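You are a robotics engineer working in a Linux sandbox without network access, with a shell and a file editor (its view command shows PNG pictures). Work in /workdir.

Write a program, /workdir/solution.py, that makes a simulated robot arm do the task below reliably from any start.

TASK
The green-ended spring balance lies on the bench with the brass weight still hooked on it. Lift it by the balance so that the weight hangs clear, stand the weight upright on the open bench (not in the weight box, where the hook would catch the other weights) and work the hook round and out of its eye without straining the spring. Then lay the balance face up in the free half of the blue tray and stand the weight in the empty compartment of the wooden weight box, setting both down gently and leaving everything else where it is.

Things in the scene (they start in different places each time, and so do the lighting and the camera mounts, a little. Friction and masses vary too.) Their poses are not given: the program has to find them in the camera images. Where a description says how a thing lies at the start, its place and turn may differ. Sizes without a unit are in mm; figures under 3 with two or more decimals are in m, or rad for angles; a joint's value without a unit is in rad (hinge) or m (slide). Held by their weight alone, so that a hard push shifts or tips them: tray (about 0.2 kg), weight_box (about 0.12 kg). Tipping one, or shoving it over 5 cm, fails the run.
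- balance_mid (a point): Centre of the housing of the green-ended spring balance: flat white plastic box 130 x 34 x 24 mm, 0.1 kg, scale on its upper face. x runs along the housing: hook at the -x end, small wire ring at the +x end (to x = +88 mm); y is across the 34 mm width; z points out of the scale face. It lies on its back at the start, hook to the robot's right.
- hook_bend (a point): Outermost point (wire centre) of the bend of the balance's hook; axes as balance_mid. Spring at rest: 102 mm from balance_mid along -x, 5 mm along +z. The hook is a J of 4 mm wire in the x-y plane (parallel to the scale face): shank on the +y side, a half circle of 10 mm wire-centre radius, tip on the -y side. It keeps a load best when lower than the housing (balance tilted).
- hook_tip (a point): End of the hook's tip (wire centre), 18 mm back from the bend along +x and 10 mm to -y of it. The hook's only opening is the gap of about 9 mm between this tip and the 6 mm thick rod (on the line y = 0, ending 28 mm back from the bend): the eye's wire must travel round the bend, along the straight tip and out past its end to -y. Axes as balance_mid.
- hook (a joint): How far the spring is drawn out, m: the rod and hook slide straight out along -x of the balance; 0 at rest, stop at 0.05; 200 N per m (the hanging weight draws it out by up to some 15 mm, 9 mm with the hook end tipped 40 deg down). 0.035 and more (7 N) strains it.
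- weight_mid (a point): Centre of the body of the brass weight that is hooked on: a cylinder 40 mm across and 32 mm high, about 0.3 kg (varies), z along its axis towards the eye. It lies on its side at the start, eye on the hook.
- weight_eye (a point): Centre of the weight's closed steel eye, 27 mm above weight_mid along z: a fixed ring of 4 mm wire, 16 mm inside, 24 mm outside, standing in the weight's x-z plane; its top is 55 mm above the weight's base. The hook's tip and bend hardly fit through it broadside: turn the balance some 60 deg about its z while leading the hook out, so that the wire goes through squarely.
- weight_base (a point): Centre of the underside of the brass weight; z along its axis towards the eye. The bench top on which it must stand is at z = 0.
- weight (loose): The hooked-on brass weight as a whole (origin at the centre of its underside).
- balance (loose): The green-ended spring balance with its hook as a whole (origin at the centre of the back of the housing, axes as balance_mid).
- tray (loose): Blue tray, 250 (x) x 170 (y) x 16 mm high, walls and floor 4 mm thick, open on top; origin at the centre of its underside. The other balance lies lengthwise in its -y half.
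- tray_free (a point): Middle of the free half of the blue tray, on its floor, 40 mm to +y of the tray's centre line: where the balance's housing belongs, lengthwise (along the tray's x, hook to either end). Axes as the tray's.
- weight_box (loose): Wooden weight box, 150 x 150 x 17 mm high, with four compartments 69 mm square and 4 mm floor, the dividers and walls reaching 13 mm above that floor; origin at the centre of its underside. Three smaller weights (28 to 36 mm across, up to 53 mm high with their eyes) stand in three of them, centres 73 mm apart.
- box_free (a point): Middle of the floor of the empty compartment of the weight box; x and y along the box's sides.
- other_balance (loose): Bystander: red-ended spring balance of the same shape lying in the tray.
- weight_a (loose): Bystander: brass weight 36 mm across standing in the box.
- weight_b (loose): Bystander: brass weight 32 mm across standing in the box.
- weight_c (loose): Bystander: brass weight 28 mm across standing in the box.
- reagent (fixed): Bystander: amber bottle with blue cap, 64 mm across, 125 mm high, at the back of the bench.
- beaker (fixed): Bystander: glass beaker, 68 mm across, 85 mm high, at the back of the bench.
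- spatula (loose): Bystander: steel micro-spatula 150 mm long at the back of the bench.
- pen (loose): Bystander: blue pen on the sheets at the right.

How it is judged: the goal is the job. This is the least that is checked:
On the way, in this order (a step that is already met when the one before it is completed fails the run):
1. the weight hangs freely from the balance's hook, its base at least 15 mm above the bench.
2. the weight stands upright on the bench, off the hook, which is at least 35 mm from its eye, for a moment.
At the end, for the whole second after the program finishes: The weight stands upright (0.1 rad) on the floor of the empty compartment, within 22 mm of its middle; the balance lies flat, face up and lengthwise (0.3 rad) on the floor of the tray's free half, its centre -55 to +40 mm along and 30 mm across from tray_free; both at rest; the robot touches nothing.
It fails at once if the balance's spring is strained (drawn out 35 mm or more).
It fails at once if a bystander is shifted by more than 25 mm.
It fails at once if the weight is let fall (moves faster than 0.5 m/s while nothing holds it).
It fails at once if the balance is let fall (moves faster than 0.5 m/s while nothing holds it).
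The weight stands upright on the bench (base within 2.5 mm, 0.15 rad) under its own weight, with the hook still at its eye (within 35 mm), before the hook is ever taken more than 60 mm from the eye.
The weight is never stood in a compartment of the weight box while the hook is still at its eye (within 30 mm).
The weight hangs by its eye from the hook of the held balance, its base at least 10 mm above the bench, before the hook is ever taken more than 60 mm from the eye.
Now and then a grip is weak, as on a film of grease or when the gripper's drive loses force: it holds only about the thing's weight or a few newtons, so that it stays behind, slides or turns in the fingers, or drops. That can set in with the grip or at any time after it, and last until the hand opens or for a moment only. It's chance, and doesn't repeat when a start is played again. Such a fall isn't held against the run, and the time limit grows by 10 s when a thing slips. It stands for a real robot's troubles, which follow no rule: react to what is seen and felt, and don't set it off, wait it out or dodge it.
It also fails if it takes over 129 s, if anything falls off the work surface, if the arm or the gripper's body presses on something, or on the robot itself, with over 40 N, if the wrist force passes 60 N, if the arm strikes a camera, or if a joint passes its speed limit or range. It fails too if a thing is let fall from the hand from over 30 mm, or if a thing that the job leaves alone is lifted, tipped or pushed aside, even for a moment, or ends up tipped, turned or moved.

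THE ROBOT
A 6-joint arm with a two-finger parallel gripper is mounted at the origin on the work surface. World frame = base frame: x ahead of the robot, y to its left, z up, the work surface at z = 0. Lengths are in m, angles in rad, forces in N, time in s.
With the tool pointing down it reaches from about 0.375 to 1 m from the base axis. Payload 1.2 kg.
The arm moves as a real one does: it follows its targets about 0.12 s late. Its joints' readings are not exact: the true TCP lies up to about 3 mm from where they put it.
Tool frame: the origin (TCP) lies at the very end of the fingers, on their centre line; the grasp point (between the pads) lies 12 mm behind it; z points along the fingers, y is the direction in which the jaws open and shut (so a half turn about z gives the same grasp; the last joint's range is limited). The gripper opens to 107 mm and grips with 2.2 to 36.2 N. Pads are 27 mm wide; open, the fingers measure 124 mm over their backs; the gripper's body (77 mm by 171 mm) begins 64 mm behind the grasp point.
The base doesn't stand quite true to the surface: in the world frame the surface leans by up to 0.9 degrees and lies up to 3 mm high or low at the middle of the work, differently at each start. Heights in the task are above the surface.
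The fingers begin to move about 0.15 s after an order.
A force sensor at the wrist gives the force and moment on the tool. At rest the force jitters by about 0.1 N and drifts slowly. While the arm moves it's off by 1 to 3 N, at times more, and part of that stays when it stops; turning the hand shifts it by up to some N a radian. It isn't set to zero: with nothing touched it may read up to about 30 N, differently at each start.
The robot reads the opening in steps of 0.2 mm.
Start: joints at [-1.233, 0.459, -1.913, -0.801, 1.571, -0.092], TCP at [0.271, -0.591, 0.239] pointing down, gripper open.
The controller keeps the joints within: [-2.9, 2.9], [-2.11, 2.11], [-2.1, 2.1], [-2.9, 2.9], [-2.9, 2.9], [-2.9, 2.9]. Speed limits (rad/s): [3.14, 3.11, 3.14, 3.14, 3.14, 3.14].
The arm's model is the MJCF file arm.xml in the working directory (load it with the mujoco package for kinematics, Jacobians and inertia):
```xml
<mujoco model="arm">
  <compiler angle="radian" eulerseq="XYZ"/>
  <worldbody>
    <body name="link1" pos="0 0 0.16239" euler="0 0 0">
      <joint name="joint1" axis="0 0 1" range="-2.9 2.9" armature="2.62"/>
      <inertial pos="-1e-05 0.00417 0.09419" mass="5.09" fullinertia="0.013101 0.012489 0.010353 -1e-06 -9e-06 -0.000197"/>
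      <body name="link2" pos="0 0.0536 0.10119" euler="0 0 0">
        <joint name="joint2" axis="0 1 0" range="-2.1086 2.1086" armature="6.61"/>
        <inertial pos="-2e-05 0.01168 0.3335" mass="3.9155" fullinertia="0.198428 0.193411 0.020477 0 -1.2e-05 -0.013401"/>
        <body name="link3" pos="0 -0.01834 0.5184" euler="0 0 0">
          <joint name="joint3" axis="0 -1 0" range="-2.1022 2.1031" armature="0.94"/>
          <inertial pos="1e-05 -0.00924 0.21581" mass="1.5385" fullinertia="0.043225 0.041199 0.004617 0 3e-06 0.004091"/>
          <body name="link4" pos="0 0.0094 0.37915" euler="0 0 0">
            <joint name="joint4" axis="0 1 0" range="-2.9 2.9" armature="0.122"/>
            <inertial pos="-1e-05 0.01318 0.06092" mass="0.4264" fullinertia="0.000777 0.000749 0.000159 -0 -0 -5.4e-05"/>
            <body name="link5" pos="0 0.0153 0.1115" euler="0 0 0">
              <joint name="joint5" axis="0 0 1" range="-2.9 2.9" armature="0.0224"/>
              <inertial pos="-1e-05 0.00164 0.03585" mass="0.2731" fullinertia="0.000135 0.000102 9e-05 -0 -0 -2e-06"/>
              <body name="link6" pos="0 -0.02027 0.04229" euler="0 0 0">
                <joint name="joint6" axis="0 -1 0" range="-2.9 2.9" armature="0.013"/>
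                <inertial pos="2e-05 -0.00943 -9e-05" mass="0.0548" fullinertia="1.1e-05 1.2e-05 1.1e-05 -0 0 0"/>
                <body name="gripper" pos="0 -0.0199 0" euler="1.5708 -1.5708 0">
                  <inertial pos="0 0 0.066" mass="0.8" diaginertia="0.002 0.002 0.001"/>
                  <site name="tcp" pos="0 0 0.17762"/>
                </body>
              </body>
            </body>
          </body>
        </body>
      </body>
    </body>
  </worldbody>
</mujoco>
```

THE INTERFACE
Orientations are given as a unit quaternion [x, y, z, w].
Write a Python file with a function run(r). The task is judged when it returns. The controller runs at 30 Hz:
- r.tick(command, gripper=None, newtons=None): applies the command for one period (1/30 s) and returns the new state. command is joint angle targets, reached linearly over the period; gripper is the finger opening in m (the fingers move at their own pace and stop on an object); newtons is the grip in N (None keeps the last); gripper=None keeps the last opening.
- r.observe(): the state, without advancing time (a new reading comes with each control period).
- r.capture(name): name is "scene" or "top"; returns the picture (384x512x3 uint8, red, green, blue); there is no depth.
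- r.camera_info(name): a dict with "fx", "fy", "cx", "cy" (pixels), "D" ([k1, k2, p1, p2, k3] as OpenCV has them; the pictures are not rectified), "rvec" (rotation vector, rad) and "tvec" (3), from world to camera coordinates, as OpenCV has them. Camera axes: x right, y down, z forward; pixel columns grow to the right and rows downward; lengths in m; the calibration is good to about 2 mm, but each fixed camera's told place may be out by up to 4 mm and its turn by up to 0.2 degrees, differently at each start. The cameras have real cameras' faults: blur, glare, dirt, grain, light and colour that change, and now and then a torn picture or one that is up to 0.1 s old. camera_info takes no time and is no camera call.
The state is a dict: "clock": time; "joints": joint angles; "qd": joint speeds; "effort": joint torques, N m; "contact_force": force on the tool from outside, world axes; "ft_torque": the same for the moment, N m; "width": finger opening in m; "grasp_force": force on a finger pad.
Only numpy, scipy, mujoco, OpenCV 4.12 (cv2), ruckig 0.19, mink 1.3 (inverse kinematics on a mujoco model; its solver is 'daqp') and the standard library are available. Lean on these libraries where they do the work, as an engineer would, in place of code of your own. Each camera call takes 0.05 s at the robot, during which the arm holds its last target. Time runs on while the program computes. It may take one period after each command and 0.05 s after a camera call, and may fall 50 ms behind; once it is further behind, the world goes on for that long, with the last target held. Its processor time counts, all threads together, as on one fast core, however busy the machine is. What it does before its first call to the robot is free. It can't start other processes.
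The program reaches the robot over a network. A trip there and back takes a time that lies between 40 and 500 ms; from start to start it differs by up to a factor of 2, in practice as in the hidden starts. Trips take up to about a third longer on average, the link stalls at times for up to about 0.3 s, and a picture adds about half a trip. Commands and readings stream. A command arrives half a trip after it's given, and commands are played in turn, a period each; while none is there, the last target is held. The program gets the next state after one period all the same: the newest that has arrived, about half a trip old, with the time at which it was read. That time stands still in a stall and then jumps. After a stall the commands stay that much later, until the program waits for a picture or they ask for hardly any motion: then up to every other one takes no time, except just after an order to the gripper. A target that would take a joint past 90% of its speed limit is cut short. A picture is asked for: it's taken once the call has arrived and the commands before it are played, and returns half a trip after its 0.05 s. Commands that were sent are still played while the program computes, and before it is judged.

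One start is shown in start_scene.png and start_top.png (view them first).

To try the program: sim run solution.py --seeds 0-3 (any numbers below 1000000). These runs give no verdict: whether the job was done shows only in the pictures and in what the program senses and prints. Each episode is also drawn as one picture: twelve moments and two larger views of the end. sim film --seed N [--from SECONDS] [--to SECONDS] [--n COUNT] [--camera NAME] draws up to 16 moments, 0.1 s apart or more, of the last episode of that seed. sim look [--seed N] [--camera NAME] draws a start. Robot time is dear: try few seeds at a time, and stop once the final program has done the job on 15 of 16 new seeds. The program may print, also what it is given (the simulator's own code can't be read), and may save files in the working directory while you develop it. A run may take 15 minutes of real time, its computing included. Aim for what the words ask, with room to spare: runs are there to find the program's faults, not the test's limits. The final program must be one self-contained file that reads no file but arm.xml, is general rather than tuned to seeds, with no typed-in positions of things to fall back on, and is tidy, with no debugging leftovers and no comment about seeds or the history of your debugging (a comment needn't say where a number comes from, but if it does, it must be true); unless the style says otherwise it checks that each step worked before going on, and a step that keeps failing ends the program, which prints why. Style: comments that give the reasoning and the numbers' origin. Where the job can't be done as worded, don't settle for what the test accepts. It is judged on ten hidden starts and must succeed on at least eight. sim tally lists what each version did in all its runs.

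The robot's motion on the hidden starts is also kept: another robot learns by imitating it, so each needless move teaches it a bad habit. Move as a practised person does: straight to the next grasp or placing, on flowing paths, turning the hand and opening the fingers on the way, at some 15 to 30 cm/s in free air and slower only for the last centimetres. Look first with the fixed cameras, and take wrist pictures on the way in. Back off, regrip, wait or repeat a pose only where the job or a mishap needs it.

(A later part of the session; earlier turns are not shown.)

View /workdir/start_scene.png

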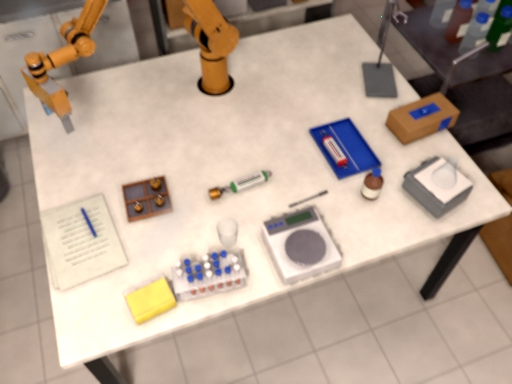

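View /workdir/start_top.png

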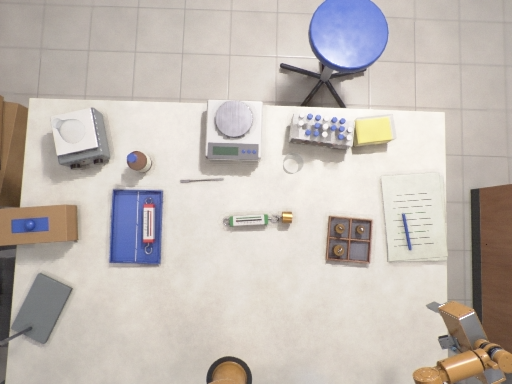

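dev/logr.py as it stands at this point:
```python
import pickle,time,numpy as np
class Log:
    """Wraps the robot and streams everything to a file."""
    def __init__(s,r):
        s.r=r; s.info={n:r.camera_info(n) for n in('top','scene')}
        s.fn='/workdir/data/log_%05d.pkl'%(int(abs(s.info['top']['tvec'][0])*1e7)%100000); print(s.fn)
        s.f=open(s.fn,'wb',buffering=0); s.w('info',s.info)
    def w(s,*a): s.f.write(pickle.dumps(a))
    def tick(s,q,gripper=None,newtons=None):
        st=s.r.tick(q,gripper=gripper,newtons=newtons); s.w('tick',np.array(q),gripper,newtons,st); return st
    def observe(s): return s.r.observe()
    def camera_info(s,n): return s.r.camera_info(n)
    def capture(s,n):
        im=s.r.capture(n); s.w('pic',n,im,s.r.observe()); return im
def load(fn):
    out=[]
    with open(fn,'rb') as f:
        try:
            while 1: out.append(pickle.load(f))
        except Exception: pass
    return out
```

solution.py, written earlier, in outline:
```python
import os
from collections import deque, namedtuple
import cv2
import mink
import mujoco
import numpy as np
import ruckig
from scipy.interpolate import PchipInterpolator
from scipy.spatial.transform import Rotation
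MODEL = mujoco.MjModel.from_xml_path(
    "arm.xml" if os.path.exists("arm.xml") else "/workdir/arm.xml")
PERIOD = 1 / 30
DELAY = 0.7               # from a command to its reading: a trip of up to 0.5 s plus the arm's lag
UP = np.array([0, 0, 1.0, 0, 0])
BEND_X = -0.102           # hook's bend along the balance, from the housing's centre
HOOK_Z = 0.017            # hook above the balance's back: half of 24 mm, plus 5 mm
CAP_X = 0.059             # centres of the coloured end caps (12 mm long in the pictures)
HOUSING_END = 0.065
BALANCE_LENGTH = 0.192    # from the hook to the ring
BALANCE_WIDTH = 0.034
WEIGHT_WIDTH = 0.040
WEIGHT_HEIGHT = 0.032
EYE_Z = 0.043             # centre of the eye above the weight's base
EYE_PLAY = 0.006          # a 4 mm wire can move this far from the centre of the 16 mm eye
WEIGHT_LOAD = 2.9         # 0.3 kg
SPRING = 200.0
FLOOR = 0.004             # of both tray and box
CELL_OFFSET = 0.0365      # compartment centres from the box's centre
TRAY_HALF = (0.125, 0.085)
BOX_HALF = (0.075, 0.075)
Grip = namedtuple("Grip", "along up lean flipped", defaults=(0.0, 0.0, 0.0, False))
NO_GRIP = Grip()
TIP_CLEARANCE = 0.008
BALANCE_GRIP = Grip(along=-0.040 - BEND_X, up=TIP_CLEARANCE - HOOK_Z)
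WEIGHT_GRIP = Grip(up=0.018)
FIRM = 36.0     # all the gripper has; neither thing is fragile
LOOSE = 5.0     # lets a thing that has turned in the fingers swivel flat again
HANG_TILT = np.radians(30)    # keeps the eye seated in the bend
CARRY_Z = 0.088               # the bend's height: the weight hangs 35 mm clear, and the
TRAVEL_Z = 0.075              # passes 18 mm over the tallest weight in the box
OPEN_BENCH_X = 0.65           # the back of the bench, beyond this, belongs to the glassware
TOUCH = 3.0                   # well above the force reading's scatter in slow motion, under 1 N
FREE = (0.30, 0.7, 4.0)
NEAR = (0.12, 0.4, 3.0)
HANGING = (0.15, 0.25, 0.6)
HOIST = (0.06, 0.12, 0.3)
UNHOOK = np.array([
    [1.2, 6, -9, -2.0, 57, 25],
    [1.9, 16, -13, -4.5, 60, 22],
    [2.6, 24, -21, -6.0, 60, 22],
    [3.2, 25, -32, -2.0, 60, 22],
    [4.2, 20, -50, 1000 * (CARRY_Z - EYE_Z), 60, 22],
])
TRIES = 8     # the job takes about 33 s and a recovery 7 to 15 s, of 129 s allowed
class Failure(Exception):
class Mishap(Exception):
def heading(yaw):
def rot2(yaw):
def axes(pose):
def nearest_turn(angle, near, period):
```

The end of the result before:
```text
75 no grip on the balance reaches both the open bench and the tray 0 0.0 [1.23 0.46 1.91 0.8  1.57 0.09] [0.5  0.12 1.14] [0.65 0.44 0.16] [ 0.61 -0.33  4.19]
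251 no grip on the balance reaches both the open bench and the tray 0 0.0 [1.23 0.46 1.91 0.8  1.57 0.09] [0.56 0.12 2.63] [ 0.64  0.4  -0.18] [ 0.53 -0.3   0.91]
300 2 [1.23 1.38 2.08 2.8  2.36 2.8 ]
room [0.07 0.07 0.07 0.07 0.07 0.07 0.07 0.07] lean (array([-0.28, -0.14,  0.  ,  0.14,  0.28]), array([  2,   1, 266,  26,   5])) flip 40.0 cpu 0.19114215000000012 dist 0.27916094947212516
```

```bash
cd /workdir; cat > dev/force.py <<'E'
import sys,json; sys.path[:0]=['/workdir/dev','/workdir']
import sol_dev as S
from logr import Log
def run(r):
    flip,lean=json.load(open('/workdir/dev/f.json')); real=S.Arm.reaches
    S.Arm.reaches=lambda a,g,*p:(g.along==0 or (g.flipped==flip and abs(g.lean-lean)<.02)) and real(a,g,*p)
    S.run(Log(r))
E
t(){ echo "$1" > dev/f.json; sim run dev/force.py --seeds $2 | grep -v -e "^  printed"; }; t '[true,0]' 101; t '[false,0.28]' 105; t '[true,-0.14]' 9
```

```text
seed 101: ran (34.78 s, 0.48 s of it while the program computed)
  peaks (forces smoothed over 0.04 s; joint_speed as a share of its limit): {'wrist_N': 15.29, 'joint_speed': 0.43}
    /workdir/data/log_37695.pkl
       bal [0.425 0.071 2.647] w [0.536 0.009] tray [ 0.445 -0.181] box [0.581 0.265]
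       hang 3.9
       eye [447.9 -64.3  41.3] high -1.7 now [ 0.  -0.   1.3]
       cap 0.2 -4.0 0.2
       load after 0.07 abs [-0.6  0.3 -1.2]
     17.1 s: the weight is off the hook
       touch 3.1
       in box [-0.3548 -0.0127]
       in box [-0.3548 -0.0127]
       touch 0.3
       match weight 0.83
       in box [-0.0037  0.0016]
       in box [-0.0037  0.0016]
       in tray 0.0095 -0.0032 0.0
     32.8 s: done: the balance is in the tray and the weight in the box
seed 101 drawn, picture: /workdir/pics/film_57_101.png
1 run
seed 105: ran (33.17 s, 0.47 s of it while the program computed)
  peaks (forces smoothed over 0.04 s; joint_speed as a share of its limit): {'wrist_N': 13.49, 'joint_speed': 0.53}
    /workdir/data/log_13446.pkl
       bal [ 0.573 -0.051  1.744] w [ 0.596 -0.179] tray [0.631 0.313] box [ 0.497 -0.333]
       hang 3.35
       eye [ 461.1 -155.9   47.4] high 4.4 now [-0.2  0.7  2.7]
       cap 0.26 8.0 0.26
       load after 0.0 abs [-0.2 -0.1 -0.9]
     15.5 s: the weight is off the hook
       touch 0.3
       in box [0.1803 0.0142]
       moved [4.2 2.5]
       in box [0.1822 0.0098]
       cam [8.  6.9]
       touch 0.2
       in box [ 0.0029 -0.0009]
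       in box [ 0.0029 -0.0009]
       in tray 0.0104 0.0019 0.018
     31.4 s: done: the balance is in the tray and the weight in the box
seed 105 drawn, picture: /workdir/pics/film_58_105.png
1 run
seed 9: ran (33.97 s, 0.46 s of it while the program computed)
  peaks (forces smoothed over 0.04 s; joint_speed as a share of its limit): {'wrist_N': 11.38, 'joint_speed': 0.4}
    /workdir/data/log_91558.pkl
       bal [0.472 0.112 2.395] w [0.57  0.024] tray [ 0.617 -0.268] box [0.538 0.335]
       hang 3.92
       eye [525.8  34.6  43.6] high 0.6 now [-0.3  0.3  2.2]
       cap 0.17 0.0 0.17
       load after 0.0 abs [ 0.3  0.4 -0.9]
     15.9 s: the weight is off the hook
       touch 2.2
       in box [-0.0653  0.2938]
       moved [2.5 2.8]
       in box [-0.0669  0.2904]
       cam [5.3 1.6]
       touch -1.5
       in box [-0.0028  0.0001]
       in box [-0.0028  0.0001]
       in tray 0.0163 -0.0043 -0.008
     32.1 s: done: the balance is in the tray and the weight in the box
seed 9 drawn, picture: /workdir/pics/film_59_9.png
1 run
```

```bash
cd /workdir; grep -c DEV solution.py; sim run solution.py --seeds 2000-2007 | grep -v -e "^  printed" -e drawn; sim run solution.py --seeds 2008-2015 | grep -v -e "^  printed" -e drawn
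python - <<'E'
import cv2,glob,numpy as np
ims=[]
for s in range(2000,2016):
    im=cv2.imread(sorted(glob.glob(f'/workdir/pics/film_*_{s}.png'))[-1]); c=im[830:1060,40:500].copy(); cv2.putText(c,str(s),(4,16),0,.6,(0,0,255),2); ims.append(c)
cv2.imwrite('/workdir/pics/a.png',np.vstack([np.hstack(ims[i:i+4]) for i in range(0,16,4)]))
E
```

View /workdir/pics/a.png

```text
0
seed 2000: ran (35.38 s, 0.47 s of it while the program computed)
  peaks (forces smoothed over 0.04 s; joint_speed as a share of its limit): {'wrist_N': 15.62, 'joint_speed': 0.46}
     17.3 s: the weight is off the hook
     33.3 s: done: the balance is in the tray and the weight in the box
seed 2001: ran (36.44 s, 0.48 s of it while the program computed)
  peaks (forces smoothed over 0.04 s; joint_speed as a share of its limit): {'wrist_N': 15.03, 'joint_speed': 0.44}
     18.0 s: the weight is off the hook
     34.3 s: done: the balance is in the tray and the weight in the box
seed 2002: ran (33.98 s, 0.49 s of it while the program computed)
  peaks (forces smoothed over 0.04 s; joint_speed as a share of its limit): {'wrist_N': 14.22, 'joint_speed': 0.44}
     16.8 s: the weight is off the hook
     31.8 s: done: the balance is in the tray and the weight in the box
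seed 2003: ran (35.75 s, 0.48 s of it while the program computed)
  peaks (forces smoothed over 0.04 s; joint_speed as a share of its limit): {'wrist_N': 14.43, 'joint_speed': 0.44}
     17.0 s: the weight is off the hook
     33.7 s: done: the balance is in the tray and the weight in the box
seed 2004: ran (35.07 s, 0.48 s of it while the program computed)
  peaks (forces smoothed over 0.04 s; joint_speed as a share of its limit): {'wrist_N': 12.41, 'joint_speed': 0.43}
     17.1 s: the weight is off the hook
     33.2 s: done: the balance is in the tray and the weight in the box
seed 2005: ran (34.7 s, 0.47 s of it while the program computed)
  peaks (forces smoothed over 0.04 s; joint_speed as a share of its limit): {'wrist_N': 17.98, 'joint_speed': 0.44}
     17.2 s: the weight is off the hook
     32.7 s: done: the balance is in the tray and the weight in the box
seed 2006: ran (41.41 s, 0.47 s of it while the program computed)
  peaks (forces smoothed over 0.04 s; joint_speed as a share of its limit): {'wrist_N': 12.97, 'joint_speed': 0.44}
      6.8 s: the thing has left the fingers
     23.6 s: the weight is off the hook
     39.4 s: done: the balance is in the tray and the weight in the box
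seed 2007: ran (33.6 s, 0.47 s of it while the program computed)
  peaks (forces smoothed over 0.04 s; joint_speed as a share of its limit): {'wrist_N': 19.37, 'joint_speed': 0.45}
     17.3 s: the weight is off the hook
     31.5 s: done: the balance is in the tray and the weight in the box
8 run
seed 2008: ran (31.73 s, 0.49 s of it while the program computed)
  peaks (forces smoothed over 0.04 s; joint_speed as a share of its limit): {'wrist_N': 13.27, 'joint_speed': 0.44}
     17.1 s: the weight is off the hook
     29.8 s: done: the balance is in the tray and the weight in the box
seed 2009: ran (33.12 s, 0.47 s of it while the program computed)
  peaks (forces smoothed over 0.04 s; joint_speed as a share of its limit): {'wrist_N': 15.56, 'joint_speed': 0.45}
     15.5 s: the weight is off the hook
     31.1 s: done: the balance is in the tray and the weight in the box
seed 2010: ran (32.42 s, 0.48 s of it while the program computed)
  peaks (forces smoothed over 0.04 s; joint_speed as a share of its limit): {'wrist_N': 13.84, 'joint_speed': 0.55}
     15.7 s: the weight is off the hook
     30.6 s: done: the balance is in the tray and the weight in the box
seed 2011: ran (32.39 s, 0.47 s of it while the program computed)
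  peaks (forces smoothed over 0.04 s; joint_speed as a share of its limit): {'wrist_N': 13.72, 'joint_speed': 0.5}
     16.0 s: the weight is off the hook
     30.5 s: done: the balance is in the tray and the weight in the box
seed 2012: ran (33.82 s, 0.48 s of it while the program computed)
  peaks (forces smoothed over 0.04 s; joint_speed as a share of its limit): {'wrist_N': 13.54, 'joint_speed': 0.43}
     16.1 s: the weight is off the hook
     31.9 s: done: the balance is in the tray and the weight in the box
seed 2013: ran (35.08 s, 0.46 s of it while the program computed)
  peaks (forces smoothed over 0.04 s; joint_speed as a share of its limit): {'wrist_N': 17.03, 'joint_speed': 0.43}
     17.2 s: the weight is off the hook
     32.9 s: done: the balance is in the tray and the weight in the box
seed 2014: ran (34.99 s, 0.47 s of it while the program computed)
  peaks (forces smoothed over 0.04 s; joint_speed as a share of its limit): {'wrist_N': 17.92, 'joint_speed': 0.52}
     17.1 s: the weight is off the hook
     32.8 s: done: the balance is in the tray and the weight in the box
seed 2015: ran (33.18 s, 0.46 s of it while the program computed)
  peaks (forces smoothed over 0.04 s; joint_speed as a share of its limit): {'wrist_N': 13.87, 'joint_speed': 0.48}
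     16.8 s: the weight is off the hook
     31.4 s: done: the balance is in the tray and the weight in the box
8 run
```

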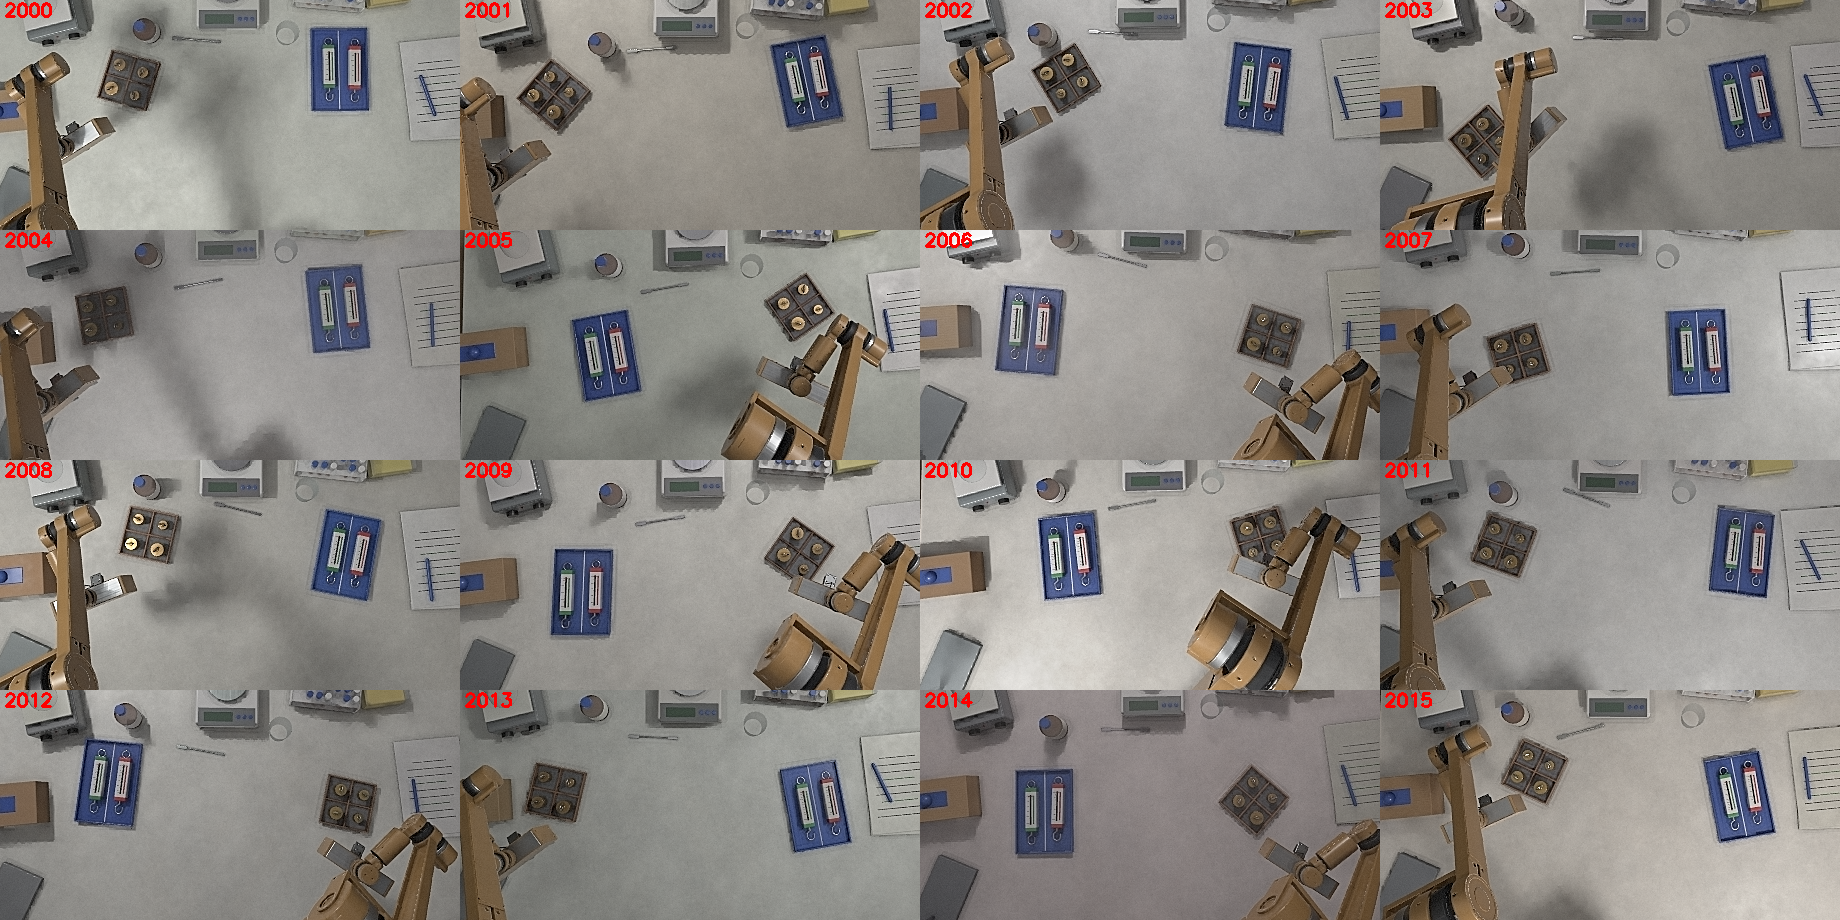

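```bash
cd /workdir/dev; cat > shift.py <<'E'
import sys; sys.path[:0]=['/workdir']
import solution as S, glob, numpy as np
from logr import load
none=(np.array([[0,0,0.]]),np.array([.001])); M=[]
for f in sorted(glob.glob('../data/log_*')):
    L=load(f); P=[e[2] for e in L if e[0]=='pic' and e[1]=='top']; a,b=(S.View(p,L[0][1]['top'],none) for p in(P[0],P[-1])); o=[]
    for sh in(S.TRAY,S.OTHER_BALANCE,S.BOX):
        p=a.find(sh); q=b.find(sh,S.around(p,.03)); o.append(np.nan if q is None else np.linalg.norm(p[:2]-q[:2])*1e3)
    M.append(o)
M=np.array(M); print(len(M),np.nanmax(M,0).round(1),np.nanmedian(M,0).round(1),np.isnan(M).sum(0)); print(np.sort(M[:,2]).round(1))
E
python shift.py; cd ..; sim film --seed 2005 --from 6.5 --to 17.5 --n 12 --camera scene; sim tally | tail -8
```

```text
24 [5.5 5.5 2.8] [0.3 0.1 0.4] [0 0 9]
[0.  0.1 0.2 0.2 0.2 0.3 0.3 0.4 0.5 0.5 0.6 0.7 1.  1.2 2.8 nan nan nan
 nan nan nan nan nan nan]
picture: /workdir/pics/part_1_2005.png
version 4, dev/exp1.py: 1 runs, on seeds 6; peak wrist force 62 N, highest fall 0 mm, largest shift of a thing to be left alone 0 mm
version 5, dev/exp1.py: 2 runs, on seeds 6-7; peak wrist force 45 N, highest fall 1 mm, largest shift of a thing to be left alone 0 mm
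version 6, dev/wrap.py: 24 runs, on seeds 0-15,100-107; peak wrist force 22 N, highest fall 1 mm, largest shift of a thing to be left alone 7 mm
version 7, dev/inject.py: 15 runs, on seeds 4-10,12-15; peak wrist force 49 N, highest fall 63 mm, largest shift of a thing to be left alone 9 mm
version 8, dev/topple.py: 2 runs, on seeds 14-15; peak wrist force 18 N, highest fall 1 mm, largest shift of a thing to be left alone 0 mm
version 9, dev/fold.py: 1 runs, on seeds 1; peak wrist force 1 N, highest fall 0 mm, largest shift of a thing to be left alone 0 mm
version 10, dev/force.py: 3 runs, on seeds 9,101,105; peak wrist force 15 N, highest fall 1 mm, largest shift of a thing to be left alone 2 mm
version 11, solution.py as it stands: 16 runs, on seeds 2000-2015; peak wrist force 19 N, highest fall 1 mm, largest shift of a thing to be left alone 6 mm
```

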